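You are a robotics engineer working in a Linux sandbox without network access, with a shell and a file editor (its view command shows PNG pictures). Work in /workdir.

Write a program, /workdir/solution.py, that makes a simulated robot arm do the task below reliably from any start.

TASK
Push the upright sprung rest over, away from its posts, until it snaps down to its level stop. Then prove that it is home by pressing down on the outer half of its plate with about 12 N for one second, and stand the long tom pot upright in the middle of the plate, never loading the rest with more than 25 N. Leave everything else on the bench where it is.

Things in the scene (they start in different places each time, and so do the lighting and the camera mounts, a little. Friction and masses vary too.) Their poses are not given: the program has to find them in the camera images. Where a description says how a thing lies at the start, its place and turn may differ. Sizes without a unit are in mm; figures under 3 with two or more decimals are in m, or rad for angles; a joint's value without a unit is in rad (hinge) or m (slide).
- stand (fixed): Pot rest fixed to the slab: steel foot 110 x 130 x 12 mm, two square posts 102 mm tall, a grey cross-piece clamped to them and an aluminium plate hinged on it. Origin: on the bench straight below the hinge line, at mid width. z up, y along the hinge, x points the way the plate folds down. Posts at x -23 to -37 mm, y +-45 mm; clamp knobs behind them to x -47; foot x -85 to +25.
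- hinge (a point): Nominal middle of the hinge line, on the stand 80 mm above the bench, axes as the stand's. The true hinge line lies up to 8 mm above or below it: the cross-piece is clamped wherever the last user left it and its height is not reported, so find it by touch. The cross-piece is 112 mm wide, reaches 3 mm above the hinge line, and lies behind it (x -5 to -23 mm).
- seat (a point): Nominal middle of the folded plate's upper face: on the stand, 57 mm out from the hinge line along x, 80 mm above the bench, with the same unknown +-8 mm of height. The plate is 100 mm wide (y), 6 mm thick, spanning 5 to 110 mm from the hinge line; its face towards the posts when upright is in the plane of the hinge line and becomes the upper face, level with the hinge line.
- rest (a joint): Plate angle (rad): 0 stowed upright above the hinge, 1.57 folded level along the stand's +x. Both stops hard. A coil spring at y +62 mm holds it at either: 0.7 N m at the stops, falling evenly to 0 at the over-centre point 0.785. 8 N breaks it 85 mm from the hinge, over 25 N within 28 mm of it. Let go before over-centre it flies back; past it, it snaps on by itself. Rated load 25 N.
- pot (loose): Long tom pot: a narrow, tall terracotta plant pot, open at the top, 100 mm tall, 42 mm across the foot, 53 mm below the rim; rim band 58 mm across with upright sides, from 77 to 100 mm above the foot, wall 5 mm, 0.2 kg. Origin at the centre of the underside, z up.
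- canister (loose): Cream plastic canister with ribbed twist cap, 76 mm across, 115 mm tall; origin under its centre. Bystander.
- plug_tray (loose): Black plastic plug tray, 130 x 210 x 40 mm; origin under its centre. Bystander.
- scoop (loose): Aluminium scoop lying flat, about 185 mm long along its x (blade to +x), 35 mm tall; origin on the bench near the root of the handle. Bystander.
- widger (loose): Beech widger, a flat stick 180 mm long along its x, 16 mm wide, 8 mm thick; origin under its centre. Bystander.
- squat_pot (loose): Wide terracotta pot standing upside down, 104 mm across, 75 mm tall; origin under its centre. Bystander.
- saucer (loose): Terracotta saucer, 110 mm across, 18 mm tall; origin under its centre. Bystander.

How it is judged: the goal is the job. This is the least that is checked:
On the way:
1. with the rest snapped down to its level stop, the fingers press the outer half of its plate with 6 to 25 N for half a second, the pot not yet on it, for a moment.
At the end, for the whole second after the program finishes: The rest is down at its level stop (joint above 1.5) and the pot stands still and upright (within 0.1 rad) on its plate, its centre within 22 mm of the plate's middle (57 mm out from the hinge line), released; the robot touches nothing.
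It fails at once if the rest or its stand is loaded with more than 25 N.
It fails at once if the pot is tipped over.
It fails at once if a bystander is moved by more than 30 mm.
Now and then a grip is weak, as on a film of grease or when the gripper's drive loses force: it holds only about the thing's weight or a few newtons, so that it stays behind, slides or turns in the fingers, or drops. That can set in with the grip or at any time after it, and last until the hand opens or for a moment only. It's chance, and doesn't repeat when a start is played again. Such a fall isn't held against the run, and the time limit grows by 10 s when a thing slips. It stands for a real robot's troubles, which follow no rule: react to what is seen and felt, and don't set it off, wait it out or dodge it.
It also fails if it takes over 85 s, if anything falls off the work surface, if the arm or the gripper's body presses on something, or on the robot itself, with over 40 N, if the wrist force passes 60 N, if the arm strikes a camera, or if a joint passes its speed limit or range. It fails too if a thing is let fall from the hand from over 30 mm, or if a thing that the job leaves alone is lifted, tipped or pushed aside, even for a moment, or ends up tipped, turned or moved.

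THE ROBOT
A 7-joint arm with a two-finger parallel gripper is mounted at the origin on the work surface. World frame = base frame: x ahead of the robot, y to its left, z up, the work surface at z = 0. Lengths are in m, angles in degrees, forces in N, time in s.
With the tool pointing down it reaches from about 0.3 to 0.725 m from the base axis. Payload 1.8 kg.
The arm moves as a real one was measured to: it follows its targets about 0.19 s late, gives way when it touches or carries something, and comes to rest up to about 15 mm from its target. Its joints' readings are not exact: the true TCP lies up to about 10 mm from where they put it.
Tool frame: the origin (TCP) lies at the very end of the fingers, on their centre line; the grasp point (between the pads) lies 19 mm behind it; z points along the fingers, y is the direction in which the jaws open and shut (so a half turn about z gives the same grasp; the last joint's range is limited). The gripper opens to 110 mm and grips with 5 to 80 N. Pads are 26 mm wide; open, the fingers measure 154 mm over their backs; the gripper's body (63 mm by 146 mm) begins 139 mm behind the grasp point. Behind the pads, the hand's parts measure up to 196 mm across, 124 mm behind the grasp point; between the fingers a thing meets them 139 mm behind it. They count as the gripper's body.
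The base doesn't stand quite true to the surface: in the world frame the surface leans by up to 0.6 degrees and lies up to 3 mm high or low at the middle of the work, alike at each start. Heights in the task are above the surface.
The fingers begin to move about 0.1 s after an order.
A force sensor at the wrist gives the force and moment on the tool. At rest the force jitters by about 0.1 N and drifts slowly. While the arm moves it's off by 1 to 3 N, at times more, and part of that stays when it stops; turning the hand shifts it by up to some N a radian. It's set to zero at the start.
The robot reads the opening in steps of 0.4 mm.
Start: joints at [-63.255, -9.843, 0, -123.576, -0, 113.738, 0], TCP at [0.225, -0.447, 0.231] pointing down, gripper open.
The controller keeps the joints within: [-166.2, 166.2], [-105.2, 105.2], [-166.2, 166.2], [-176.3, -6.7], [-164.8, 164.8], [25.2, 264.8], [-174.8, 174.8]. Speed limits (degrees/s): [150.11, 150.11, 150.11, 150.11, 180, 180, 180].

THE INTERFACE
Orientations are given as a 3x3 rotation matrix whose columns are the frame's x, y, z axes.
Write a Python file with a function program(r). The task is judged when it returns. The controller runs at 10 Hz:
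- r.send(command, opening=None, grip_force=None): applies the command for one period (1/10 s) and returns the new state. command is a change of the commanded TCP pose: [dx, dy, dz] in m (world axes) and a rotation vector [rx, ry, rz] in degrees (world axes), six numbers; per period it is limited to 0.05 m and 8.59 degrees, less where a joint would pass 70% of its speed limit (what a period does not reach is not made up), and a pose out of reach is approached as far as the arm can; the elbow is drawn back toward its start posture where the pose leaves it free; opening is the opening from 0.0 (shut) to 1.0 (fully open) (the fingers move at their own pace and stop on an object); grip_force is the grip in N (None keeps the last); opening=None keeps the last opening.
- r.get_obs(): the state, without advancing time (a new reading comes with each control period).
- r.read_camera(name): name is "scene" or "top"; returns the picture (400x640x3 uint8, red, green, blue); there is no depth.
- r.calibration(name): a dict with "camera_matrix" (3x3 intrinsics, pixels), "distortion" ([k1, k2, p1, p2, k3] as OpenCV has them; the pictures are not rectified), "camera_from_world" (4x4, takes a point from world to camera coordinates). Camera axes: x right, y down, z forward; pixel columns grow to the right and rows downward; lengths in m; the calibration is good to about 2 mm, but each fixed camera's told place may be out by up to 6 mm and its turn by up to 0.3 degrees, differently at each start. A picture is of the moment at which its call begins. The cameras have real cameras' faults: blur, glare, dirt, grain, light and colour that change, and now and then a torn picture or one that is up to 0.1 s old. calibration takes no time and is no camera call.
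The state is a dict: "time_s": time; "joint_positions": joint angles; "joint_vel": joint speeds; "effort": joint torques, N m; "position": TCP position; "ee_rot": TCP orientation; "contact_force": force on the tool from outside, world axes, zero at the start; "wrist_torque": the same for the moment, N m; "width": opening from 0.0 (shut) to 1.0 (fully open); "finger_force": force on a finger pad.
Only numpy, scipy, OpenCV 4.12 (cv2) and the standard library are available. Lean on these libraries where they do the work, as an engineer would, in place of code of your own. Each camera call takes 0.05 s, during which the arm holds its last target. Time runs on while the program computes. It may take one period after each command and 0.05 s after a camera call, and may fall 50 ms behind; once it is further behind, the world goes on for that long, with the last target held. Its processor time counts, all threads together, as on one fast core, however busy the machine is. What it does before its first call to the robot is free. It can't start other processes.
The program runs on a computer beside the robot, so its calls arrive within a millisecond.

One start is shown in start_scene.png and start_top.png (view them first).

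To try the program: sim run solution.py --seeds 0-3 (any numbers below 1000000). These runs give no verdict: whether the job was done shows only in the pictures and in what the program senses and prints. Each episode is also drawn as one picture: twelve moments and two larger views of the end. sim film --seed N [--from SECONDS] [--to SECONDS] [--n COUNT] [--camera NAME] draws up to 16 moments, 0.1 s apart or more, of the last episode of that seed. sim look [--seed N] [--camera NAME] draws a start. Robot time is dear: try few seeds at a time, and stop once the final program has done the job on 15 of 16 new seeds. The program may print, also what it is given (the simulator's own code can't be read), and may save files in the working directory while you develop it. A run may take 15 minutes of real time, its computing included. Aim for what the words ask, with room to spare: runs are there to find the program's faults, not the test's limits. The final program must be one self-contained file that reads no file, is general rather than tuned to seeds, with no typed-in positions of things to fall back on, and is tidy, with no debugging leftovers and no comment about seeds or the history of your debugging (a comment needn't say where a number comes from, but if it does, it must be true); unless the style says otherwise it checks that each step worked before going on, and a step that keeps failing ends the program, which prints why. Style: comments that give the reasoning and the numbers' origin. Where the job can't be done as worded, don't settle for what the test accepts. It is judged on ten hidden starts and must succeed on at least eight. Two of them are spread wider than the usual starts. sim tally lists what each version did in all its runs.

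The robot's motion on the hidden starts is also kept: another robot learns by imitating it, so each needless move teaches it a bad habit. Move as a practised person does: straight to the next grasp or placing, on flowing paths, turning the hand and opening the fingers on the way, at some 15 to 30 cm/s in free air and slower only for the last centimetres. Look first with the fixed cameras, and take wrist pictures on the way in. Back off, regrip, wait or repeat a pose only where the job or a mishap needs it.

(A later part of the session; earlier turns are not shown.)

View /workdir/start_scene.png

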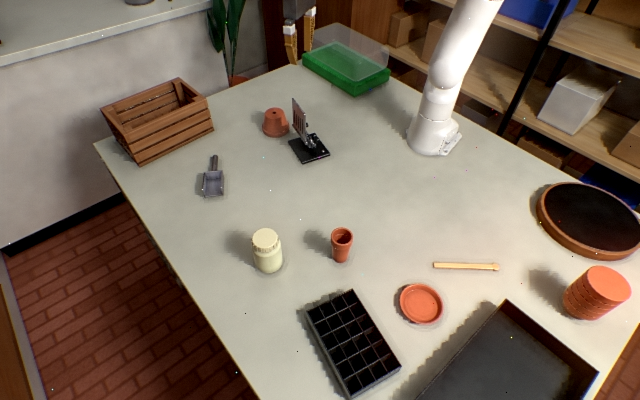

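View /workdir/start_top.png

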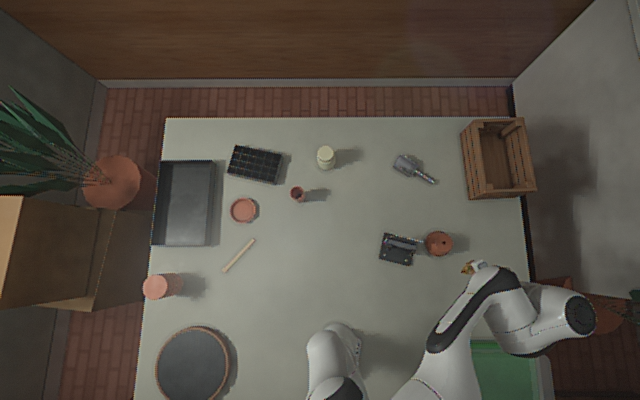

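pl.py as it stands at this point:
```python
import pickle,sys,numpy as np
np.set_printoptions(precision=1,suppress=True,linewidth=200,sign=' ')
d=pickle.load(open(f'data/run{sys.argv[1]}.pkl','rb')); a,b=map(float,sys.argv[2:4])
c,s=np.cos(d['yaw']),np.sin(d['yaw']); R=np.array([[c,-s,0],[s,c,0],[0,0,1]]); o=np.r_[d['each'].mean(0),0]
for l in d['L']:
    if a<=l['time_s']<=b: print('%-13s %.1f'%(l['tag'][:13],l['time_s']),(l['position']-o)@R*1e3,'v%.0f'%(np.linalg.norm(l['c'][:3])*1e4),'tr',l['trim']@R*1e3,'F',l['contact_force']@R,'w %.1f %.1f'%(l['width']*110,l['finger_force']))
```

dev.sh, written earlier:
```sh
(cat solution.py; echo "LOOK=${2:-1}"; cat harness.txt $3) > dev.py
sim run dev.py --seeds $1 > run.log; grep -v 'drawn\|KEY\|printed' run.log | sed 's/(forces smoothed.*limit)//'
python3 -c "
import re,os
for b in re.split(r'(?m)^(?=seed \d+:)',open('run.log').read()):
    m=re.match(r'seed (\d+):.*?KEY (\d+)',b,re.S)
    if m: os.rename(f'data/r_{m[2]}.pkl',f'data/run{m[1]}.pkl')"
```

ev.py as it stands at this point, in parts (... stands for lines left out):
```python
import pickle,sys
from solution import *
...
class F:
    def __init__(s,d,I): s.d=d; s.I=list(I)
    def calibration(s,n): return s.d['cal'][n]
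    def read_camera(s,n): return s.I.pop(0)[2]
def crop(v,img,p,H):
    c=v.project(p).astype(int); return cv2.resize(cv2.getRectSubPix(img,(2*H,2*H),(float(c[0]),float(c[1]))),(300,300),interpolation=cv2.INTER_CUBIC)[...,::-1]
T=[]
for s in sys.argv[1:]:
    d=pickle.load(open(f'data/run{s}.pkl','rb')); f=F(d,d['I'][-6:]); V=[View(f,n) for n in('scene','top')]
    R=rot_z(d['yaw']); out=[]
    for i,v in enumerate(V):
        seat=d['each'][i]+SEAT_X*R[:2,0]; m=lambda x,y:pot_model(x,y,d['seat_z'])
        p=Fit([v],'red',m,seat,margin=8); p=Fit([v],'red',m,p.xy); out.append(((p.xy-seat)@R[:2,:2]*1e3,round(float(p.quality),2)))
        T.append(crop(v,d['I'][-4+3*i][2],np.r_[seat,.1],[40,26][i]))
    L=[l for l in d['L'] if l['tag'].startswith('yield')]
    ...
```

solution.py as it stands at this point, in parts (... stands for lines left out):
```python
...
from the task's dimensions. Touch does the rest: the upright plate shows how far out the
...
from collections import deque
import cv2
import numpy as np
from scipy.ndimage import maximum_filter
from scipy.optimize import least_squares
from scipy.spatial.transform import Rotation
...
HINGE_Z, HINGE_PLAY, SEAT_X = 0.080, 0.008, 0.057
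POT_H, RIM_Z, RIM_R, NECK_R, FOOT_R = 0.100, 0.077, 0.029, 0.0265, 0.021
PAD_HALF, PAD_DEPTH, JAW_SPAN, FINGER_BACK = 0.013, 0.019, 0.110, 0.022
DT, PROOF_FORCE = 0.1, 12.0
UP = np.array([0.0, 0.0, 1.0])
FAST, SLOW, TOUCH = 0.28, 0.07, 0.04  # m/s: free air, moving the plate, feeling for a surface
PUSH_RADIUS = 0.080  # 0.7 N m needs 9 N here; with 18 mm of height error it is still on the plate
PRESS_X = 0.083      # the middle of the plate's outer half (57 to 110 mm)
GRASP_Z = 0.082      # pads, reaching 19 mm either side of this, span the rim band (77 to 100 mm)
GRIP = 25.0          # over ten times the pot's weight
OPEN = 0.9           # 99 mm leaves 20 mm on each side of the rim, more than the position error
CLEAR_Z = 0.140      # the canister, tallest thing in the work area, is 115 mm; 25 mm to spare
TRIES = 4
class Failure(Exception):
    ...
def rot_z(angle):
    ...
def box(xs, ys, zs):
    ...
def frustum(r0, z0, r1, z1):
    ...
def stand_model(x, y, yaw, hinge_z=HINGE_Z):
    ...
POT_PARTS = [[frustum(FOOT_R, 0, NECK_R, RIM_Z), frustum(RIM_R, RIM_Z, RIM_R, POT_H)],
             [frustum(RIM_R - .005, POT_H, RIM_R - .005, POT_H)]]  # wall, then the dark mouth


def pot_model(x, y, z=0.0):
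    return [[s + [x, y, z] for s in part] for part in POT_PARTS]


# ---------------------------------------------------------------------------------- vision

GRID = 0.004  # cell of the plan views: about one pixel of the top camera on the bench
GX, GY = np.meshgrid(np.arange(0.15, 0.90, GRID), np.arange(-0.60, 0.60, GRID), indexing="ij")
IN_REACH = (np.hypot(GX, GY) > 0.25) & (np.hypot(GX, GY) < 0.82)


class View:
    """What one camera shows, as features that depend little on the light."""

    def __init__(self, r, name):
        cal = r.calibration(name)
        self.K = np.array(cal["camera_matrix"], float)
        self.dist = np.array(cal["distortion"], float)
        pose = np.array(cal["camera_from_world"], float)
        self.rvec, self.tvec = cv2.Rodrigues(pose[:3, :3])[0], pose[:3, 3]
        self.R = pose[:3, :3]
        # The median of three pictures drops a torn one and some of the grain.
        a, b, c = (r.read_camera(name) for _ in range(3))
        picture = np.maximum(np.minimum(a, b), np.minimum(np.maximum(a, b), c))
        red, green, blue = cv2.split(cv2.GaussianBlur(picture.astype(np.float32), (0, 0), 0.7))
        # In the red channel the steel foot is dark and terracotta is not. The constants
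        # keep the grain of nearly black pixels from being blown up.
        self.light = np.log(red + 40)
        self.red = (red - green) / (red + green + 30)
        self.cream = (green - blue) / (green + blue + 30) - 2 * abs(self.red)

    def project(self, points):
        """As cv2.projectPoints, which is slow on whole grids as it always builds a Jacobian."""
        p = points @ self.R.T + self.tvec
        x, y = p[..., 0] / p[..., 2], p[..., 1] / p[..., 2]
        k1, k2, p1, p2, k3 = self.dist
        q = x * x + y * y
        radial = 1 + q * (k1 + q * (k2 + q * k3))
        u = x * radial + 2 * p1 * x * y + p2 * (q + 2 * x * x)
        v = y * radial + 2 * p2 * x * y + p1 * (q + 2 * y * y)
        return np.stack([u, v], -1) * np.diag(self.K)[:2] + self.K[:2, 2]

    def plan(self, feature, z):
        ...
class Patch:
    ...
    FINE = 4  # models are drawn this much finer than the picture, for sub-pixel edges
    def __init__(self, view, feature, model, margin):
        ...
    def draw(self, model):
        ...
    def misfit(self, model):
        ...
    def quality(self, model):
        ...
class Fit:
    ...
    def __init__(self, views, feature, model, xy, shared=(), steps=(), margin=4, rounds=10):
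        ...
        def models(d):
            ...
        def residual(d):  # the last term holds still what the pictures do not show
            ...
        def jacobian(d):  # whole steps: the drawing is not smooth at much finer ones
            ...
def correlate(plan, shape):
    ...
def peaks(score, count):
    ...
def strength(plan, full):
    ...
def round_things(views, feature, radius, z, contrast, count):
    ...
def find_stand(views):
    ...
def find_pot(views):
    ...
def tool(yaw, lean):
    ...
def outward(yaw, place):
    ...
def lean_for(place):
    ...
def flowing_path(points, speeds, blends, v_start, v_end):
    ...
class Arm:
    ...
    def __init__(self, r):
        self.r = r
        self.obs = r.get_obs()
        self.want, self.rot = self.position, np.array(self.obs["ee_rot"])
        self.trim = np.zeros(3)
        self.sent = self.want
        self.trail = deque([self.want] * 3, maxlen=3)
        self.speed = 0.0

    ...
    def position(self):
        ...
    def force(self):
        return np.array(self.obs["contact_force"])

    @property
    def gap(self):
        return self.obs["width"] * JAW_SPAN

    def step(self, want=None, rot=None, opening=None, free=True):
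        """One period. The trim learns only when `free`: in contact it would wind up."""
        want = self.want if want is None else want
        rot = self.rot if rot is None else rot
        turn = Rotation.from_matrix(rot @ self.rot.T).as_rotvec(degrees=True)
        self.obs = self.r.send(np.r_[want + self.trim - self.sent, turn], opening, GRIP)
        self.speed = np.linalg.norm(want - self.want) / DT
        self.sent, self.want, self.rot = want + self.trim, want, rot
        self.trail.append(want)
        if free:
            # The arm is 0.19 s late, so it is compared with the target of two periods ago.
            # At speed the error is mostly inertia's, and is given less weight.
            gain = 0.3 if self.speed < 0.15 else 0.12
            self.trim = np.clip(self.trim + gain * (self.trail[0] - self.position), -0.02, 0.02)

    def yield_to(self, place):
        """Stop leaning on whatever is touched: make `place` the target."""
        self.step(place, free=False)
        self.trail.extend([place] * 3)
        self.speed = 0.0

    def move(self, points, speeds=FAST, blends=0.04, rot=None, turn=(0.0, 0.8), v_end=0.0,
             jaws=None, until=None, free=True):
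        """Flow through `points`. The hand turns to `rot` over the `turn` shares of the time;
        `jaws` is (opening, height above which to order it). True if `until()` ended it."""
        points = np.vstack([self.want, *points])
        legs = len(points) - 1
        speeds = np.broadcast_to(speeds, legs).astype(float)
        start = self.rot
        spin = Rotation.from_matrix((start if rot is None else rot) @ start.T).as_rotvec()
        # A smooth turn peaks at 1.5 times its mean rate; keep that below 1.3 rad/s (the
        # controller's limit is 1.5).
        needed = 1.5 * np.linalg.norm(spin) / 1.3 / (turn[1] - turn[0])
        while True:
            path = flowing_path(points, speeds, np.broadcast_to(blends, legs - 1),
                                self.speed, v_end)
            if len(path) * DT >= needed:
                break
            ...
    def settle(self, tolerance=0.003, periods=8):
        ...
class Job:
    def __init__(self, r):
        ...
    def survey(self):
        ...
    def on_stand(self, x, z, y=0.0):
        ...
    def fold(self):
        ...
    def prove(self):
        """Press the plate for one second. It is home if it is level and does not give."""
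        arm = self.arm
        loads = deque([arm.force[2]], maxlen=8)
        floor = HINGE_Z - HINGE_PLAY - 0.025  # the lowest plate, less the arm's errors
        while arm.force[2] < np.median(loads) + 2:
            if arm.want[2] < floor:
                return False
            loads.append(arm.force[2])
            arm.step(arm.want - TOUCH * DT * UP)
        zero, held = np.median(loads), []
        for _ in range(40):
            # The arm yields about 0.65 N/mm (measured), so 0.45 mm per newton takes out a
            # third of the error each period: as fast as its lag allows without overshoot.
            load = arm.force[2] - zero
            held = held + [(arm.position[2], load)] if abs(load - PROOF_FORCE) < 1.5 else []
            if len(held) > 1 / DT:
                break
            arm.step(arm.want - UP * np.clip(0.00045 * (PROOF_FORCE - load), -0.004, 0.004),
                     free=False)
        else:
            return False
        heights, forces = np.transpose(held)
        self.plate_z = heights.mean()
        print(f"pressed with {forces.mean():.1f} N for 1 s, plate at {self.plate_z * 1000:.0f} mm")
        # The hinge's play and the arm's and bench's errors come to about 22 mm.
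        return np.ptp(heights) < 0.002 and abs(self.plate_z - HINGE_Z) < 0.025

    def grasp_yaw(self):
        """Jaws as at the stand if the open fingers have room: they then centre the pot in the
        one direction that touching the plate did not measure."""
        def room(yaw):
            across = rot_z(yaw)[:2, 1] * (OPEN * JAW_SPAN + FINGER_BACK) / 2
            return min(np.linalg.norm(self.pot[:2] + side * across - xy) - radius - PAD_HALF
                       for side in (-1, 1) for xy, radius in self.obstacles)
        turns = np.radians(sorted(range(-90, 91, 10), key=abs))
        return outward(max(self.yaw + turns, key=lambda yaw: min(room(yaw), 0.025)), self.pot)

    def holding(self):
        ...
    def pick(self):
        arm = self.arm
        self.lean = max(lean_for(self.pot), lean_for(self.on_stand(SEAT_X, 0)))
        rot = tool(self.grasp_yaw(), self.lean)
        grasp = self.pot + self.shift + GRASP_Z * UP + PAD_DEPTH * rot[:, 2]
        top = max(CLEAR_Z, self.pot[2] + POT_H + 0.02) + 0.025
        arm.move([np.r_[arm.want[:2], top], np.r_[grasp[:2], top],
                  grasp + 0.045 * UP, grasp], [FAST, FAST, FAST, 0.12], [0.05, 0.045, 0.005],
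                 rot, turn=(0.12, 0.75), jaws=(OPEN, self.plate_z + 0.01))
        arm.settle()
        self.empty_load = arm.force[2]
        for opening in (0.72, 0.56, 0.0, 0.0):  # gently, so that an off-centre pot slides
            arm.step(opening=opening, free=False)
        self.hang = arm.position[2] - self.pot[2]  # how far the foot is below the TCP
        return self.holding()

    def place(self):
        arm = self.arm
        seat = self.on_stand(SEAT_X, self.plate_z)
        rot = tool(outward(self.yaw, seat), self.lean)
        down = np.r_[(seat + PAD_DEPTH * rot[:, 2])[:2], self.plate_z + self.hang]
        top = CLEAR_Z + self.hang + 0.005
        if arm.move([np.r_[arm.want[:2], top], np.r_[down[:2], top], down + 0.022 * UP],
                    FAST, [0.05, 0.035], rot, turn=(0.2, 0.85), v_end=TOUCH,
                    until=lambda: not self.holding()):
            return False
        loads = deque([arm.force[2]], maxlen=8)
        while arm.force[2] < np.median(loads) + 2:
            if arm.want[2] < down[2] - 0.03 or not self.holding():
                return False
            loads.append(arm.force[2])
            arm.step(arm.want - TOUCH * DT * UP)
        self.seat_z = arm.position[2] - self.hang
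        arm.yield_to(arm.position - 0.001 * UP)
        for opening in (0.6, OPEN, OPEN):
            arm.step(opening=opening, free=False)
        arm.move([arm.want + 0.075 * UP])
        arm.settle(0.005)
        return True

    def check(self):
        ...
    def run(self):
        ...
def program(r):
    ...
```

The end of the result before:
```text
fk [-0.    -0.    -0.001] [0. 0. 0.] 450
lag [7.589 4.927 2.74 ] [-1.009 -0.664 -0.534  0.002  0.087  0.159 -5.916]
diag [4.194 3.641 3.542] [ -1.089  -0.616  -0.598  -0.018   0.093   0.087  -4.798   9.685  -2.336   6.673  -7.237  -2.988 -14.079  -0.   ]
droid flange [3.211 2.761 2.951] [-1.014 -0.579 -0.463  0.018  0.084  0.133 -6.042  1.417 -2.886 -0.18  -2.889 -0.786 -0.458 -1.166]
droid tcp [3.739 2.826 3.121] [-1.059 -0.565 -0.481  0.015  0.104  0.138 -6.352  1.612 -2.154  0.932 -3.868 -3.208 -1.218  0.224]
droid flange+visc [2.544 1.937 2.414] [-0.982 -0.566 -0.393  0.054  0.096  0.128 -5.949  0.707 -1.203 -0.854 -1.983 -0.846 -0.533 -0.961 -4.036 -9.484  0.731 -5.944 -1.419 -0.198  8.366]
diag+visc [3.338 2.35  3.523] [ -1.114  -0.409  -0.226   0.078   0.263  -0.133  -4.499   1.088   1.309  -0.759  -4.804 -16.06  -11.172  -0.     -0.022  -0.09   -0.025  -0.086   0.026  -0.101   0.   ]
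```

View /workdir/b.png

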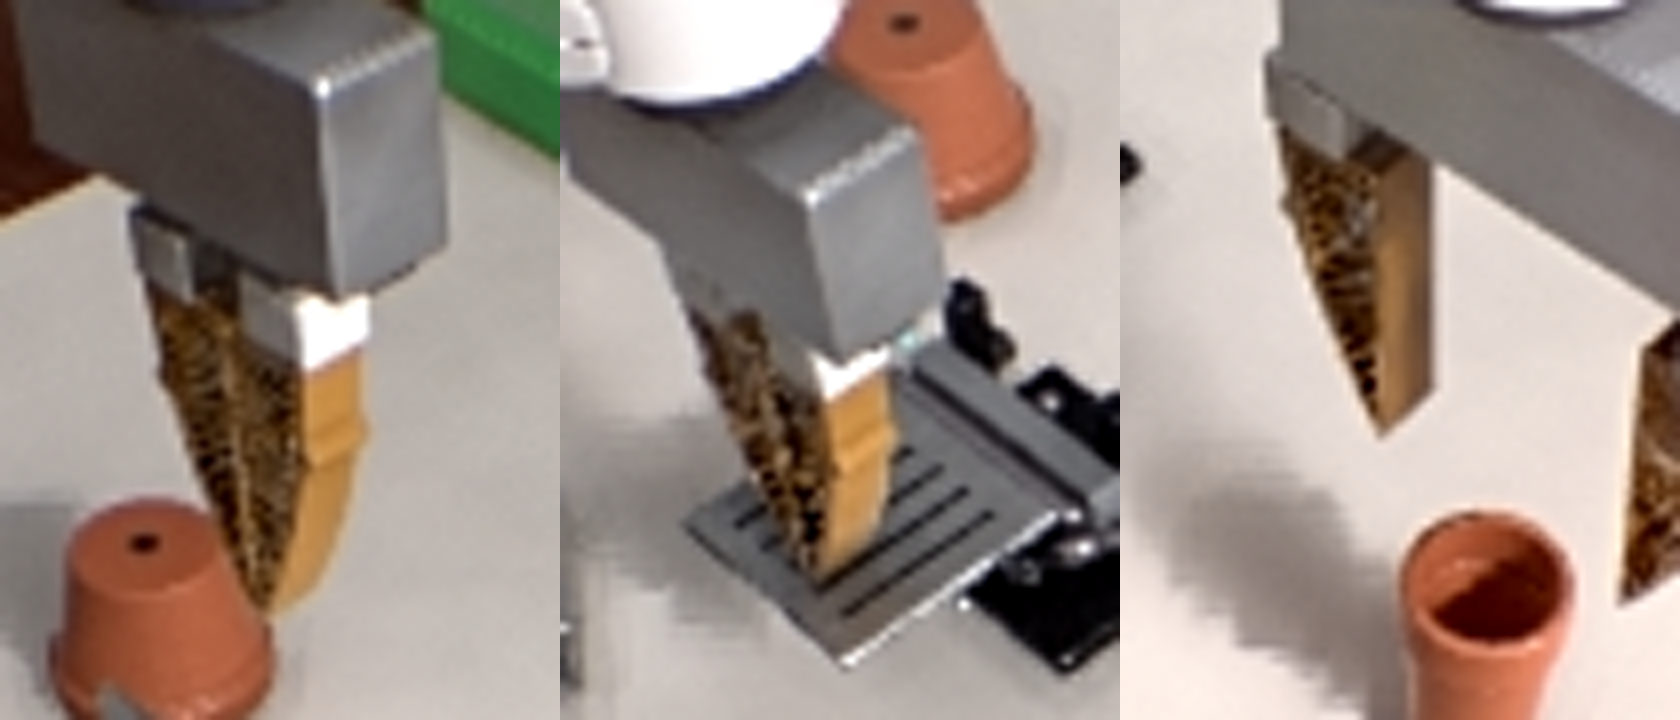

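```bash
cd /workdir; cat > idn2.py <<'E'
import pickle,numpy as np,sys
np.set_printoptions(precision=2,suppress=True,linewidth=200)
X=[];Y=[];S=[]
for s in sys.argv[1:]:
    L=pickle.load(open(f'data/run{s}.pkl','rb'))['L']
    C=np.cumsum([l['c'][:3] for l in L],0)+[.225,-.447,.231]; W=np.array([l['want'] for l in L]); f=np.zeros(3)
    for k in range(4,len(L)):
        l=L[k]; a=np.arctan2(*l['position'][1::-1]); R=np.array([[np.cos(a),-np.sin(a),0],[np.sin(a),np.cos(a),0],[0,0,1]])
        v=(W[k-2]-W[k-3])@R*10
        if np.linalg.norm(l['contact_force'])>3.5 or 0.1<l['finger_force']<10 or l['time_s']-L[k-4]['time_s']>.41: continue
        acc=(W[k]-W[k-1]-W[k-2]+W[k-3])@R*50
        X.append(np.r_[v/(np.linalg.norm(v)+.02),v,acc,l['finger_force']>10,1]); Y.append((l['position']-C[k-2])@R*1e3)
X=np.array(X);Y=np.array(Y); print(Y.std(0))
for c in ([0,1,2,9,10],[0,1,2,3,4,5,9,10],range(11)):
    A=X[:,list(c)]; x=np.linalg.lstsq(A,Y,rcond=None)[0]; print((Y-A@x).std(0)); print(x.T)
E
python3 idn2.py 0 1 2 3
```

```text
[7.75 4.78 3.72]
[3.85 3.17 3.04]
[[-18.11  -0.1    6.54  -1.51   0.57]
 [  1.03   5.89  -0.64  -1.21  -0.31]
 [  0.91  -0.25  -2.85  -4.06  -1.79]]
[3.58 2.95 2.86]
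[[ -8.97   5.54  10.24 -41.44 -17.78 -21.32   0.    -0.07]
 [  6.86  -0.41  -1.88 -30.29  23.94   8.68  -1.06  -0.52]
 [  4.48   2.64   1.35 -16.1   -9.69 -25.88  -2.97  -1.99]]
[3.46 2.88 2.81]
[[ -9.05   5.67  10.83 -41.37 -18.66 -30.63   0.1   -0.8   -3.24   0.04  -0.11]
 [  7.05  -0.51  -2.17 -32.2   24.88  11.01  -3.73   0.67   1.21  -0.93  -0.73]
 [  4.34   2.7    1.6  -14.44 -10.36 -27.53   3.42  -0.39  -0.95  -3.1   -1.8 ]]
```

```bash
cd /workdir; python3 - <<'E'
s=open('solution.py').read()
def rep(a,b):
    global s
    assert s.count(a)==1,a
    s=s.replace(a,b)
rep('''

# ---------------------------------------------------------------------------------- vision
''','''

def shut_hand_model(tip, rot):
    """The shut fingers, a wedge whose taper was read off the pictures, below the body."""
    wedge = np.vstack([box((-PAD_HALF, PAD_HALF), (-half, half), (-back,))
                       for half, back in ((.002, 0), (.028, .075), (.034, .115))])
    body = box((-.0315, .0315), (-.073, .073), (-.158, -.230))
    return [[solid @ rot.T + tip] for solid in (wedge, body)]


# ---------------------------------------------------------------------------------- vision
''')
rep('''        self.rvec, self.tvec = cv2.Rodrigues(pose[:3, :3])[0], pose[:3, 3]
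        self.R = pose[:3, :3]
''','''        self.R, self.t = pose[:3, :3], pose[:3, 3]
        self.eye = -self.R.T @ self.t
''')
rep("self.R.T + self.tvec","self.R.T + self.t")
rep('''        self.cream = (green - blue) / (green + blue + 30) - 2 * abs(self.red)
''','''        self.yellow = (green - blue) / (green + blue + 30)
        self.cream = self.yellow - 2 * abs(self.red)
''')
a=s.index("        self.trim = np.zeros(3)\n"); b=s.index("        self.sent = self.want\n")
s=s[:a]+"        self.drag, self.drift, self.trim = np.zeros((3, 3))\n"+s[b:]
a=s.index("    def step("); b=s.index("    def move(")
s=s[:a]+'''    def step(self, want=None, rot=None, opening=None, free=True):
        """One period. The trim changes only when `free`: in contact it would wind up."""
        want = self.want if want is None else want
        rot = self.rot if rot is None else rot
        velocity = (want - self.want) / DT
        self.speed = np.linalg.norm(velocity)
        if free:
            self.update_trim(velocity)
        turn = Rotation.from_matrix(rot @ self.rot.T).as_rotvec(degrees=True)
        self.obs = self.r.send(np.r_[want + self.trim - self.sent, turn], opening, GRIP)
        self.sent, self.want, self.rot = want + self.trim, want, rot
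        self.trail.append(want)

    def update_trim(self, velocity):
        # Fitted to logged moves: friction leaves the TCP about 15 mm short when it moves to
        # or from the base, and 7 mm nearer the base going down (further, going up). That is
        # fed forward; at rest it creeps away within a second or so.
        radial = np.r_[self.want[:2], 0] / np.hypot(*self.want[:2])
        heading = velocity / (self.speed + 0.02)
        drag = radial * (0.015 * heading @ radial - 0.007 * heading[2])
        self.drag = self.drag + (0.6 if self.speed > 0.01 else 0.15) * (drag - self.drag)
        # The rest is fed back. The arm is 0.19 s late, so it is compared with the target of
        # two periods ago; at speed that error is mostly inertia's, and counts for less.
        error = (self.trail[0] - self.position) * (1.0 if self.speed < 0.15 else 0.4)
        self.drift = np.clip(self.drift + 0.15 * error, -0.015, 0.015)
        self.trim = self.drag + self.drift + 0.3 * error

    def unload(self):
        """Stop leaning on whatever is touched: go on from where the TCP really is."""
        self.want = self.position
        self.trail.extend([self.want] * 3)

'''+s[b:]
rep('''        arm.yield_to(arm.position - 0.001 * UP)
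''','''        arm.unload()
''')
rep('''        zero, held = np.median(loads), []
''','''        zero, held, view = np.median(loads), [], None
''')
rep('''            if len(held) > 1 / DT:
                break
''','''            if len(held) == 5 and view is None:  # the hand is at rest anyway: a time to see it
                view = View(self.r, "scene")
                self.sight_fingers(view)
            if held and arm.obs["time_s"] - held[0][0] >= 1.0:
                break
''')
rep('''held = held + [(arm.position[2], load)] if abs(load - PROOF_FORCE) < 1.5 else []''','''sample = arm.obs["time_s"], arm.position[2], load
            held = held + [sample] if abs(load - PROOF_FORCE) < 1.5 else []''')
rep("heights, forces = np.transpose(held)","_, heights, forces = np.transpose(held)\n        arm.unload()")
rep('''            # The arm yields about 0.65 N/mm (measured), so 0.45 mm per newton takes out a
            # third of the error each period: as fast as its lag allows without overshoot.
''','''            # The arm yields about 0.65 N/mm (measured), so 0.33 mm per newton takes out a
            # fifth of the error each period: as fast as its lag allows without overshoot.
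''')
rep("0.00045 *","0.00033 *")
rep('''    def grasp_yaw(self):''','''    def sight_fingers(self, view):
        """Correct `shift` by where the fingers stand on the plate. They and the stand are
        seen by the same camera, so its mounting error drops out."""
        tip, rot, flat = self.arm.position, np.array(self.arm.obs["ee_rot"]), self.axes[:2, :2]
        believed = tip[:2] - self.on_stand(0, 0)[:2] + self.stand.each[0]

        def model(x, y):
            return shut_hand_model([x, y, tip[2]], rot)

        fit = Fit([view], "yellow", model, believed, margin=7)
        fit = Fit([view], "yellow", model, fit.xy)
        miss = (fit.xy - believed) @ flat
        # One camera cannot tell height from distance, so the miss is shared out by how unsure
        # each is: 2.5 mm along x (touched), 8 mm across, 4 mm in height, 1.5 mm for the fit.
        ray = tip - view.eye
        slant = -ray[:2] @ flat / ray[2]
        unsure = np.diag([2.5, 8.0]) ** 2
        share = np.linalg.solve(unsure + 4.0 ** 2 * np.outer(slant, slant) + 1.5 ** 2 * np.eye(2),
                                miss)
        self.shift[:2] -= flat @ unsure @ share
        self.z_error = 4.0 ** 2 * slant @ share
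        print("fingers", (miss * 1e3).round(1), (unsure @ share * 1e3).round(1), round(self.z_error * 1e3, 1), fit.quality)

    def grasp_yaw(self):''')
rep('''        self.hang = arm.position[2] - self.pot[2]  # how far the foot is below the TCP
''','''        self.hang = arm.position[2] - self.pot[2]  # how far the foot is below the TCP
        # The jaws centre the pot only along y; along the pads it stays where it stood.
        self.off_centre = (grasp - arm.position)[:2] @ rot[:2, 0]
''')
rep('''        down = np.r_[(seat + PAD_DEPTH * rot[:, 2])[:2], self.plate_z + self.hang]
''','''        tip = seat + PAD_DEPTH * rot[:, 2] - self.off_centre * rot[:, 0]
        down = np.r_[tip[:2], self.plate_z + self.hang]
''')
open('solution.py','w').write(s)
E
sed -i "s/l\['tag'\].startswith('yield')/l['tag'].startswith('place') and l['op']==0.6/" ev.py
bash dev.sh 1,4-10; python3 ev.py 1 4 5 6 7 8 9 10;  python3 pl.py 1 3 17.3 | cut -c1-130
```

View /workdir/e.png

```text
seed 1: ran (19.01 s, 0.61 s of it while the program computed)
  peaks : {'wrist_N': 13.55, 'joint_speed': 0.34}
    stand at [ 0.578 -0.155] facing 19 deg, pot at [0.6   0.241]
    plate met -4 mm from where it was seen
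    fingers [ 3.4 17. ] [ 0.8 14.3] -3.6 0.6740584252782597
    pressed with 12.3 N for 1 s, plate at 72 mm
    check [11.5  6.4] 0.8823156534055607 0.0734763377965974
    T 15.6583
seed 4: ran (18.5 s, 0.5 s of it while the program computed)
  peaks : {'wrist_N': 12.89, 'joint_speed': 0.26}
    stand at [0.541 0.122] facing -16 deg, pot at [ 0.567 -0.105]
    plate met +8 mm from where it was seen
    fingers [-4.6 -1.9] [-3.  -0.6] 2.0 0.7574809458039651
    pressed with 11.8 N for 1 s, plate at 79 mm
    check [-0.4  2. ] 0.7155871750728833 0.07888201655532678
    T 14.75
seed 5: ran (17.14 s, 0.34 s of it while the program computed)
  peaks : {'wrist_N': 13.56, 'joint_speed': 0.21}
    stand at [ 0.411 -0.214] facing -8 deg, pot at [0.591 0.182]
    plate met -1 mm from where it was seen
    fingers [ 4.1 14.9] [ 1.6 10.2] -4.4 0.7341849555531136
    pressed with 11.9 N for 1 s, plate at 87 mm
    check [8.9 7.5] 0.7636585908766393 0.08858294365469806
    T 14.2917
seed 6: ran (20.36 s, 0.76 s of it while the program computed)
  peaks : {'wrist_N': 13.36, 'joint_speed': 0.41}
    stand at [0.608 0.212] facing -4 deg, pot at [ 0.515 -0.046]
    plate met +3 mm from where it was seen
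    fingers [-4.8  0.7] [-3.1  1.5] 2.1 0.4734073278259494
    pressed with 11.8 N for 1 s, plate at 73 mm
    check [-2.   3.4] 0.8965661344926478 0.07245507303247473
    T 16.3083
seed 7: ran (18.87 s, 0.37 s of it while the program computed)
  peaks : {'wrist_N': 13.48, 'joint_speed': 0.31}
    stand at [ 0.578 -0.073] facing -11 deg, pot at [0.468 0.298]
    plate met +3 mm from where it was seen
    fingers [-3.7  4.8] [-2.6  5. ] 0.4 0.7012211218473237
    pressed with 12.2 N for 1 s, plate at 79 mm
    check [ 8.5 10.1] 0.8196851407393293 0.08151506396190786
    T 15.4167
seed 8: ran (19.55 s, 0.95 s of it while the program computed)
  peaks : {'wrist_N': 12.63, 'joint_speed': 0.28}
    stand at [0.474 0.217] facing 12 deg, pot at [ 0.604 -0.052]
    plate met -2 mm from where it was seen
    fingers [1.5 0.7] [0.6 0.4] -1.0 0.7569126105937702
    pressed with 11.8 N for 1 s, plate at 77 mm
    check [-1.7  1. ] 0.8743575687556342 0.07729395964075614
    T 15.6
seed 9: ran (16.42 s, 0.42 s of it while the program computed)
  peaks : {'wrist_N': 13.57, 'joint_speed': 0.23}
    stand at [0.437 0.007] facing 11 deg, pot at [0.523 0.161]
    plate met -5 mm from where it was seen
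    fingers [2.1 9.5] [0.5 8.1] -2.0 0.7948115805122123
    pressed with 11.9 N for 1 s, plate at 77 mm
    check [ 2.1 -0.2] 0.936026689794738 0.07951089993909927
    T 13.075
seed 10: ran (18.82 s, 0.33 s of it while the program computed)
  peaks : {'wrist_N': 12.54, 'joint_speed': 0.27}
    stand at [0.547 0.104] facing -13 deg, pot at [ 0.583 -0.238]
    plate met +2 mm from where it was seen
    fingers [-6.2  0.2] [-4.1  1.7] 2.5 0.7627947178610902
    pressed with 11.7 N for 1 s, plate at 86 mm
    check [-2.1  1.7] 0.7160683174435329 0.0845242183576339
    T 15.175
8 run
1 [(array([ 10.7,   6. ]), 0.92), (array([ 8.2,  2.3]), 0.91)] arm at place [   6.6    0.4  134.4] at grasp [ 1.7 -1.5 -2. ]
4 [(array([-1. ,  1.7]), 0.9), (array([-0.4,  2.5]), 0.94)] arm at place [   3.1    0.5  140.4] at grasp [ 0.5  0.4 -1.3]
5 [(array([ 9.3,  7.7]), 0.76), (array([ 5.8,  1.1]), 0.91)] arm at place [  5.   -0.  150.1] at grasp [ 3.   0.1 -1.6]
6 [(array([-3. ,  3.7]), 0.93), (array([ 0.5,  8.4]), 0.83)] arm at place [  4.9  -0.4 134.5] at grasp [ 0.8  0.3 -0.9]
7 [(array([ 8.2,  9.7]), 0.92), (array([ 4.1,  7.6]), 0.92)] arm at place [   4.4    1.8  142.7] at grasp [-0.1  0.5 -1.9]
8 [(array([-2. ,  1.3]), 0.88), (array([-1.7,  1.8]), 0.87)] arm at place [  4.5  -0.7 138.2] at grasp [ 2.5 -0.2 -1.9]
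9 [(array([ 2. , -0.2]), 0.94), (array([ 3. , -0.3]), 0.75)] arm at place [  3.7  -0.3 141.3] at grasp [ 1.   0.5 -1. ]
10 [(array([-3.2,  1.4]), 0.89), (array([-2.9,  3.1]), 0.93)] arm at place [  4.8  -0.8 145.9] at grasp [ 3.2  0.7 -1.5]
move/fold     3.0 [-72.6   0.4 167.6] v146 tr [ 7.6 -9.  -0.1] F [-0.3  1.7 -0.1] w 0.4 0.0
move/fold     3.1 [-53.    2.6 165.1] v74 tr [ 7.8 -9.5 -0.8] F [ 1.4  0.1 -0.2] w 0.4 0.0
move/fold     3.2 [-37.9   2.3 161.9] v33 tr [ 7.  -9.  -1.3] F [ 2.1  0.2 -1.5] w 0.4 0.0
move/fold     3.3 [-28.4   1.  158.7] v31 tr [ 6.  -8.7 -1. ] F [ 0.9  1.2 -0.5] w 0.4 0.0
move/fold     3.4 [-23.   -0.6 156.6] v28 tr [ 4.6 -8.4 -0.1] F [ 1.   0.1 -0.1] w 0.4 0.0
move/fold     3.5 [-19.2  -2.2 156.2] v31 tr [ 3.4 -7.7  1.1] F [-0.   0.7 -0.2] w 0.4 0.0
move/fold     3.6 [-17.2  -2.9 156.7] v35 tr [ 2.8 -6.9  1.8] F [-0.9  0.7 -0.8] w 0.4 0.6
move/fold     3.7 [-17.1  -2.8 156.8] v43 tr [ 3.  -6.2  2.1] F [-2.2  0.3 -1.3] w 0.4 1.3
move/fold     3.8 [-17.   -2.9 156.9] v54 tr [ 4.3 -5.8  2.6] F [-3.7  0.2 -1.3] w 0.4 2.0
move/fold     3.9 [-16.9  -2.9 157. ] v62 tr [ 4.3 -5.8  2.6] F [-5.8  0.3 -0.5] w 0.4 2.9
move/fold     4.0 [-16.5  -2.9 157.1] v69 tr [ 4.3 -5.8  2.6] F [-6.9  0.7  0.2] w 0.4 3.3
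move/fold     4.1 [-13.8  -3.  157.1] v69 tr [ 4.3 -5.8  2.6] F [-6.9  0.4  1.8] w 0.4 3.7
move/fold     4.2 [ -9.5  -3.1 156.8] v69 tr [ 4.3 -5.8  2.6] F [-7.  -0.2  2.9] w 0.4 3.7
move/fold     4.3 [ -3.   -3.2 155.9] v69 tr [ 4.3 -5.8  2.6] F [-5.6 -0.4  3.1] w 0.4 3.5
move/fold     4.4 [  4.2  -3.3 154.4] v69 tr [ 4.3 -5.8  2.6] F [-5.4 -0.2  4.3] w 0.4 3.0
move/fold     4.5 [ 11.7  -3.3 152. ] v69 tr [ 4.3 -5.8  2.6] F [-3.8 -0.4  3.5] w 0.4 2.5
move/fold     4.6 [ 18.8  -3.  148.7] v69 tr [ 4.3 -5.8  2.6] F [-2.3 -1.3  3.6] w 0.4 2.0
move/fold     4.7 [ 25.9  -2.5 144.5] v69 tr [ 4.3 -5.8  2.6] F [-1.5 -2.   2.2] w 0.4 1.5
move/fold     4.8 [ 33.2  -1.9 139. ] v69 tr [ 4.3 -5.8  2.6] F [-0.7 -0.2  1.9] w 0.4 0.8
move/fold     4.9 [ 40.3  -0.6 132.6] v69 tr [ 4.3 -5.8  2.6] F [-0.2  0.2  0.1] w 0.4 0.1
move/fold     5.0 [  47.3    1.3  126.1] v69 tr [ 4.3 -5.8  2.6] F [-0.1  0.6  0.2] w 0.4 0.0
move/fold     5.1 [  53.9    2.6  121. ] v69 tr [ 4.3 -5.8  2.6] F [ 0.5  0.8 -0.2] w 0.4 0.0
move/fold     5.2 [  60.8    2.9  117.8] v68 tr [ 4.3 -5.8  2.6] F [ 0.6  0.8 -0.3] w 0.4 0.0
move/fold     5.3 [  67.5    2.4  115.4] v68 tr [ 4.3 -5.8  2.6] F [ 0.1  0.7  0.2] w 0.4 0.0
move/fold     5.4 [  72.4    2.2  111.9] v62 tr [ 4.3 -5.8  2.6] F [ 0.1  0.4 -0.2] w 0.4 0.0
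prove/run     5.5 [  75.2    1.9  106.6] v57 tr [ 3.9 -6.3  0.9] F [ 0.7  0.6  0.4] w 0.4 0.0
prove/run     5.6 [  76.2    1.3  100.1] v46 tr [ 3.8 -5.9  0.3] F [ 0.5  1.2 -0.3] w 0.4 0.0
prove/run     5.7 [ 76.4   0.3  94. ] v42 tr [ 3.7 -5.7  0. ] F [-0.1  0.5 -1. ] w 0.4 0.0
prove/run     5.8 [76.6 -0.6 88.9] v34 tr [ 4.  -5.4  0.7] F [-0.   0.3 -0.4] w 0.4 0.0
prove/run     5.9 [77.1 -1.2 85.1] v36 tr [ 4.2 -5.   1.2] F [ 0.1  1.2 -0.4] w 0.4 0.0
prove/run     6.0 [77.7 -1.4 81.9] v39 tr [ 4.3 -4.6  1.3] F [ 0.   0.6  0.3] w 0.4 0.0
prove/run     6.1 [78.5 -1.5 79. ] v43 tr [ 4.3 -4.3  1. ] F [ 0.5  1.1  0.1] w 0.4 0.0
prove/run     6.2 [79.2 -1.6 75.8] v45 tr [ 4.2 -4.1  0.5] F [ 0.2  0.9  0.4] w 0.4 0.0
prove/run     6.3 [79.8 -1.8 72.1] v45 tr [ 3.9 -3.8  0. ] F [-1.3  1.5  8.8] w 0.4 5.7
prove/run     6.4 [80.  -2.  72.4] v10 tr [ 3.9 -3.8  0. ] F [-1.5  1.9  6.3] w 0.4 3.3
prove/run     6.5 [79.9 -2.  72.3] v18 tr [ 3.9 -3.8  0. ] F [-1.2  1.7  7.4] w 0.4 3.8
prove/run     6.6 [79.9 -2.  72.2] v15 tr [ 3.9 -3.8  0. ] F [-1.5  2.2  8. ] w 0.4 3.9
prove/run     6.7 [79.9 -2.  72.2] v13 tr [ 3.9 -3.8  0. ] F [-1.8  2.2  9. ] w 0.4 4.5
prove/run     6.8 [79.9 -2.1 72.1] v9 tr [ 3.9 -3.8  0. ] F [-1.6  2.6  9.3] w 0.4 4.6
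prove/run     6.9 [79.9 -2.1 72.1] v8 tr [ 3.9 -3.8  0. ] F [-1.8  2.7 10. ] w 0.4 5.0
prove/run     7.0 [79.9 -2.1 72. ] v6 tr [ 3.9 -3.8  0. ] F [-1.9  2.7 10.6] w 0.4 5.2
prove/run     7.1 [79.9 -2.1 72. ] v4 tr [ 3.9 -3.8  0. ] F [-1.9  3.  11.1] w 0.4 5.5
prove/run     7.2 [79.9 -2.1 72. ] v3 tr [ 3.9 -3.8  0. ] F [-2.2  2.8 11.6] w 0.4 5.8
prove/run     7.3 [79.9 -2.1 71.9] v1 tr [ 3.9 -3.8  0. ] F [-2.2  2.9 12.2] w 0.4 6.0
prove/run     7.4 [79.9 -2.1 71.9] v1 tr [ 3.9 -3.8  0. ] F [-2.4  2.8 12.6] w 0.4 6.2
prove/run     7.7 [79.9 -2.1 71.8] v2 tr [ 3.9 -3.8  0. ] F [-2.8  3.1 13.2] w 0.4 6.5
prove/run     7.8 [79.9 -2.1 71.8] v4 tr [ 3.9 -3.8  0. ] F [-2.6  2.9 13.1] w 0.4 6.5
prove/run     7.9 [79.9 -2.1 71.9] v4 tr [ 3.9 -3.8  0. ] F [-2.5  2.9 12.8] w 0.4 6.4
prove/run     8.0 [79.9 -2.1 71.9] v3 tr [ 3.9 -3.8  0. ] F [-2.5  2.9 12.6] w 0.4 6.3
prove/run     8.1 [79.9 -2.1 71.9] v2 tr [ 3.9 -3.8  0. ] F [-2.5  3.1 12.7] w 0.4 6.2
move/pick     8.2 [79.9 -2.1 72. ] v215 tr [-0.8 -1.5  0.6] F [-2.   2.9 11.1] w 0.4 5.7
move/pick     8.3 [80.2 -2.6 73.2] v107 tr [-3.4  0.   0.5] F [ 0.4  0.9  0.2] w 0.4 0.0
move/pick     8.4 [79.9 -4.4 74.8] v170 tr [-4.7  0.8  0.3] F [-0.1  0.6 -1. ] w 0.4 0.0
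move/pick     8.5 [80.4 -6.6 81.1] v237 tr [-5.3  1.6  0.6] F [ 0.8  0.3 -1.9] w 0.4 0.0
move/pick     8.6 [79.4 -6.8 94.9] v255 tr [-6.3  2.6  1.4] F [ 0.1  0.8 -2. ] w 0.4 0.0
move/pick     8.7 [ 79.1  -3.9 116.8] v251 tr [-6.3  2.9  2.3] F [-0.8  0.  -1.3] w 0.4 0.0
move/pick     8.8 [  80.9    5.4  141.1] v244 tr [-5.  2.  3.] F [ 0.9 -1.9  0.7] w 26.4 0.0
move/pick     8.9 [  86.2   23.   160.5] v267 tr [-3.9  1.4  3.3] F [-0.8 -2.2  2.5] w 66.0 0.0
move/pick     9.0 [  94.9   48.2  170.3] v276 tr [-3.5  1.4  2.7] F [-0.4  0.   1.7] w 94.3 0.0
move/pick     9.1 [ 102.5   78.4  171. ] v272 tr [-3.8  1.2  1.5] F [ 2.  -1.1 -0.3] w 98.5 0.0
move/pick     9.2 [ 107.   109.9  167.2] v267 tr [-4.   0.4  1.1] F [ 0.5  1.2  0.7] w 98.8 0.0
move/pick     9.3 [ 110.   139.8  163.2] v265 tr [-3.9 -0.6  1.4] F [ 1.3  1.   0. ] w 98.8 0.0
move/pick     9.4 [ 113.1  167.5  161.3] v266 tr [-3.5 -1.6  2. ] F [-0.3 -0.2 -0.3] w 98.8 0.0
move/pick     9.5 [ 116.9  193.9  161.5] v269 tr [-2.9 -2.4  2.4] F [ 0.1  1.8 -1.2] w 98.8 0.0
move/pick     9.6 [ 121.4  220.2  162.8] v271 tr [-2.3 -2.8  2.6] F [ 1.2  1.3  0.5] w 98.8 0.0
move/pick     9.7 [ 125.9  247.2  164. ] v272 tr [-1.8 -3.2  2.6] F [ 0.5 -0.6  0. ] w 98.8 0.0
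move/pick     9.8 [ 129.2  274.8  164.3] v250 tr [-1.2 -3.6  2.5] F [ 1.1  0.1  1. ] w 98.8 0.0
move/pick     9.9 [ 131.3  302.   164.5] v234 tr [ 0.8 -4.1  2.5] F [ 1.   0.1  0.7] w 98.8 0.0
move/pick     10.0 [ 133.1  326.3  163.7] v235 tr [ 3.5 -4.4  2.5] F [-0.5  1.8  0.5] w 98.8 0.0
move/pick     10.1 [ 136.6  345.   157.3] v209 tr [ 4.8 -4.6  2.6] F [ 1.2  2.2  2.4] w 98.8 0.0
move/pick     10.2 [ 141.   355.6  142.5] v154 tr [ 6.7 -5.5  1.6] F [-0.1  2.2  2.2] w 98.8 0.0
move/pick     10.3 [ 143.9  358.2  122. ] v145 tr [ 6.3 -5.8 -1.1] F [ 1.3  0.5  1.7] w 98.8 0.0
move/pick     10.4 [ 145.5  355.4  101.4] v131 tr [ 5.6 -6.7 -2.4] F [ 1.6 -0.   0.2] w 98.8 0.0
move/pick     10.5 [ 146.2  351.7   83.8] v83 tr [ 4.8 -6.1 -0.8] F [ 0.9 -0.1 -0.2] w 98.8 0.0
move/pick     10.6 [ 146.   349.7   70.6] v22 tr [ 3.4 -4.6  1.6] F [ 0.1 -0.7 -2. ] w 98.8 0.0
settle/pick   10.7 [ 145.3  349.8   63. ] v20 tr [ 2.5 -3.4  2.9] F [ 0.1  0.1 -0.9] w 98.8 0.0
settle/pick   10.8 [ 144.8  351.4   61.3] v8 tr [ 1.9 -2.8  2.7] F [ 0.4  0.7 -0.7] w 98.8 0.0
settle/pick   10.9 [ 145.4  353.2   61.3] v5 tr [ 1.4 -2.9  2.5] F [ 0.5  1.   0.3] w 98.8 0.0
pick/run      11.0 [ 145.7  354.1   61.2] v0 tr [ 1.4 -2.9  2.5] F [ 0.6  0.8  0.4] w 98.8 0.0
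pick/run      11.1 [ 145.8  353.8   61.1] v0 tr [ 1.4 -2.9  2.5] F [ 0.2  0.7  0.2] w 83.0 0.0
pick/run      11.2 [ 145.9  353.    61. ] v0 tr [ 1.4 -2.9  2.5] F [ 0.5  0.4 -0.3] w 65.3 0.0
pick/run      11.3 [ 146.   352.6   61. ] v0 tr [ 1.4 -2.9  2.5] F [ 0.5  1.1  0.9] w 54.3 24.9
move/place    11.4 [ 146.1  352.7   61. ] v65 tr [-3.7 -3.2  2.9] F [ 0.5  0.9  0.1] w 54.3 24.9
move/place    11.5 [ 145.6  352.6   61.2] v106 tr [-6.6 -3.1  3.1] F [ 0.9  0.6 -2.3] w 54.3 24.9
move/place    11.6 [ 144.5  351.8   62.7] v166 tr [-7.6 -3.3  2.9] F [ 0.1  0.4 -3.5] w 54.3 24.9
move/place    11.7 [ 145.   350.6   69.3] v241 tr [-8.1 -3.1  3.4] F [ 0.  -0.1 -4. ] w 54.3 24.9
move/place    11.8 [ 144.2  349.1   83.5] v283 tr [-8.6 -2.7  4.2] F [ 1.1 -0.4 -3.7] w 54.3 24.9
move/place    11.9 [ 142.   347.9  106.2] v266 tr [-8.6 -2.3  5.1] F [-0.7  1.1 -2.5] w 54.3 24.9
move/place    12.0 [ 140.9  347.1  135.4] v249 tr [-8.8 -1.8  5.8] F [ 1.5 -0.2 -1.7] w 54.3 24.9
move/place    12.1 [ 139.6  344.4  165.7] v238 tr [-7.9 -1.2  6.2] F [ 1.5  2.  -1.6] w 54.3 24.9
move/place    12.2 [ 137.   335.1  190.7] v238 tr [-5.8 -0.4  5.9] F [ 1.   2.8 -1.1] w 54.3 24.9
move/place    12.3 [ 133.2  317.4  205.5] v264 tr [-4.1  0.2  5.6] F [ 0.7  3.7 -0.3] w 54.3 24.9
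move/place    12.4 [ 129.6  292.4  210.4] v272 tr [-3.2  0.2  5.2] F [ 0.6  1.2 -1.3] w 54.3 24.9
move/place    12.5 [ 125.5  263.1  209.1] v269 tr [-2.7  0.6  4.6] F [ 1.2  1.2 -1.1] w 54.3 24.9
move/place    12.6 [ 118.5  233.3  205.9] v266 tr [-2.4  1.5  4.6] F [ 1.2  0.  -1.6] w 54.3 24.9
move/place    12.7 [ 111.   205.2  203.4] v263 tr [-1.8  2.5  4.9] F [ 0.5 -0.4 -1.3] w 54.3 24.9
move/place    12.8 [ 103.9  178.9  202.4] v265 tr [-1.1  3.3  5.4] F [-0.8 -0.1 -0.7] w 54.3 24.9
move/place    12.9 [  96.9  153.9  202.5] v268 tr [-0.4  3.9  5.7] F [ 0.6  0.4 -3.1] w 54.3 24.9
move/place    13.0 [  89.   129.4  202.6] v271 tr [ 0.3  4.1  5.9] F [ 1.6  1.3 -1.1] w 54.3 24.9
move/place    13.1 [  80.1  104.9  202.9] v273 tr [ 1.2  4.1  6.1] F [ 0.3  1.3 -2.6] w 54.3 24.9
move/place    13.2 [  71.5   80.   204.1] v270 tr [ 2.2  4.   6.3] F [-0.4  1.6 -1.8] w 54.3 24.9
move/place    13.3 [  64.5   54.3  205.7] v228 tr [ 3.5  3.7  6.3] F [ 1.6  1.1 -2.9] w 54.3 24.9
move/place    13.4 [  58.6   29.5  206.4] v214 tr [ 5.6  2.7  6.1] F [ 0.5  0.1 -1.8] w 54.3 24.9
move/place    13.5 [  53.8    7.9  203.8] v202 tr [ 7.   1.9  6. ] F [-0.5 -1.9 -0.6] w 54.3 24.9
move/place    13.6 [ 48.9  -6.5 194.5] v135 tr [ 8.7  2.5  6.6] F [-0.7 -1.6 -0. ] w 54.3 24.9
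move/place    13.7 [ 47.3 -13.2 179.4] v76 tr [ 9.5  1.6  6.5] F [ 0.7 -1.4 -2.1] w 54.3 24.9
place/run     13.8 [ 49.4 -14.5 164.3] v56 tr [ 9.9  1.9  4.9] F [ 0.9 -0.5 -2.8] w 54.3 24.9
place/run     13.9 [ 52.7 -13.2 153. ] v40 tr [ 9.7  2.4  4.9] F [ 1.   0.4 -4.4] w 54.3 24.9
place/run     14.0 [ 55.4 -11.6 146.4] v27 tr [ 8.7  1.9  6.4] F [ 0.6  1.4 -2.8] w 54.3 24.9
place/run     14.1 [ 57.  -11.  143.8] v29 tr [ 7.7  1.1  7.8] F [ 0.7  0.6 -2.6] w 54.3 24.9
place/run     14.2 [ 57.4 -11.6 143.1] v41 tr [ 6.7  0.4  7.9] F [ 0.8  0.9 -1.7] w 54.3 24.9
place/run     14.3 [ 57.  -13.  142.2] v51 tr [ 6.1  0.2  6.9] F [ 0.2  0.2 -1.3] w 54.3 24.9
place/run     14.4 [ 56.2 -14.1 139.5] v54 tr [ 5.7  0.4  5.5] F [-0.1  0.5 -1.7] w 54.3 24.9
place/run     14.5 [ 55.3 -14.4 135. ] v51 tr [ 5.6  0.7  4.4] F [ 0.3  1.5 -1.7] w 54.3 24.9
place/run     14.6 [ 57.5 -14.1 134.5] v45 tr [ 5.7  0.8  3.9] F [ 0.   2.1  6. ] w 54.3 24.8
place/run     14.7 [ 58.8 -13.9 134.4] v160 tr [ 5.7  0.8  3.9] F [-0.8  1.3  7. ] w 54.3 24.8
place/run     14.8 [ 59.  -13.5 134.3] v0 tr [ 5.7  0.8  3.9] F [ 0.4  0.7  0. ] w 64.1 0.0
place/run     14.9 [ 59.6 -12.8 134.3] v0 tr [ 5.7  0.8  3.9] F [ 0.4  0.6  0.3] w 89.4 0.0
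move/place    15.0 [ 59.9 -12.2 134.3] v70 tr [ 0.6  3.   5.2] F [ 0.3  0.6 -0.1] w 97.7 0.0
move/place    15.1 [ 60.1 -12.1 134.6] v98 tr [-2.4  4.2  5.3] F [ 0.5  0.8 -0.4] w 98.8 0.0
move/place    15.2 [ 60.7 -12.8 137.6] v153 tr [-3.4  5.2  5.2] F [ 0.2  0.3 -0.9] w 98.8 0.0
move/place    15.3 [ 60.6 -12.9 145.3] v199 tr [-4.3  5.6  5.2] F [ 0.6  0.9 -1.7] w 98.8 0.0
move/place    15.4 [ 59.3 -11.6 159.3] v156 tr [-4.6  5.6  5.5] F [ 0.6 -0.5 -1. ] w 98.8 0.0
move/place    15.5 [ 58.5 -10.4 178.3] v103 tr [-4.8  4.5  6.6] F [-0.   0.7  0. ] w 98.8 0.0
move/place    15.6 [ 58.1  -9.7 196.9] v43 tr [-3.9  3.1  7.4] F [ 0.2  0.4  1.1] w 98.8 0.0
settle/place  15.7 [ 57.7  -9.8 210.1] v17 tr [-3.3  1.8  6.4] F [-0.1  1.5  1. ] w 98.8 0.0
move/program  15.9 [ 56.8 -11.  215.4] v18 tr [-3.3  1.3  4.7] F [ 0.3  0.7 -0.3] w 98.8 0.0
move/program  16.0 [ 56.4 -10.8 215. ] v88 tr [-3.8  1.7  3.1] F [ 0.2  0.3 -0.1] w 98.8 0.0
move/program  16.1 [ 55.8 -10.3 216.4] v182 tr [-5.2  3.   3.9] F [-0.4  0.1 -1.3] w 98.8 0.0
move/program  16.2 [ 55.  -10.1 222.7] v235 tr [-7.6  4.3  3.9] F [ 0.6  1.1 -1.5] w 98.8 0.0
move/program  16.3 [ 50.9 -10.9 234.4] v231 tr [-8.   4.6  4.5] F [ 2.7  1.7 -0.4] w 98.8 0.0
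move/program  16.4 [ 40.4 -14.1 249. ] v258 tr [-7.4  4.4  5.4] F [ 2.3  1.  -0.2] w 98.8 0.0
move/program  16.5 [ 22.9 -20.4 260.6] v335 tr [-7.7  4.5  6. ] F [ 0.3  0.5 -0. ] w 98.8 0.0
move/program  16.6 [ -3.8 -27.5 266.2] v393 tr [-8.2  5.1  5. ] F [ 2.3 -0.4  0.1] w 98.8 0.0
move/program  16.7 [-39.7 -34.1 267.6] v392 tr [-7.8  5.9  4. ] F [ 1.3  0.7 -0.1] w 98.8 0.0
move/program  16.8 [-80.8 -40.4 267.5] v386 tr [-6.9  6.7  3.4] F [ 1.   1.1 -0.5] w 98.8 0.0
move/program  16.9 [-123.2  -46.   267.1] v362 tr [-5.8  7.3  2.9] F [ 1.5 -0.8  0. ] w 98.8 0.0
move/program  17.0 [-164.6  -50.   266.9] v293 tr [-4.3  7.7  2.5] F [ 0.3 -0.5  0.7] w 98.8 0.0
move/program  17.1 [-202.   -52.   266.7] v224 tr [-2.9  7.7  2.2] F [-0.7  0.4 -0.2] w 98.8 0.0
move/program  17.2 [-232.5  -52.3  266.3] v162 tr [-1.8  7.3  1.8] F [-1.3  1.2 -1.4] w 98.8 0.0
```

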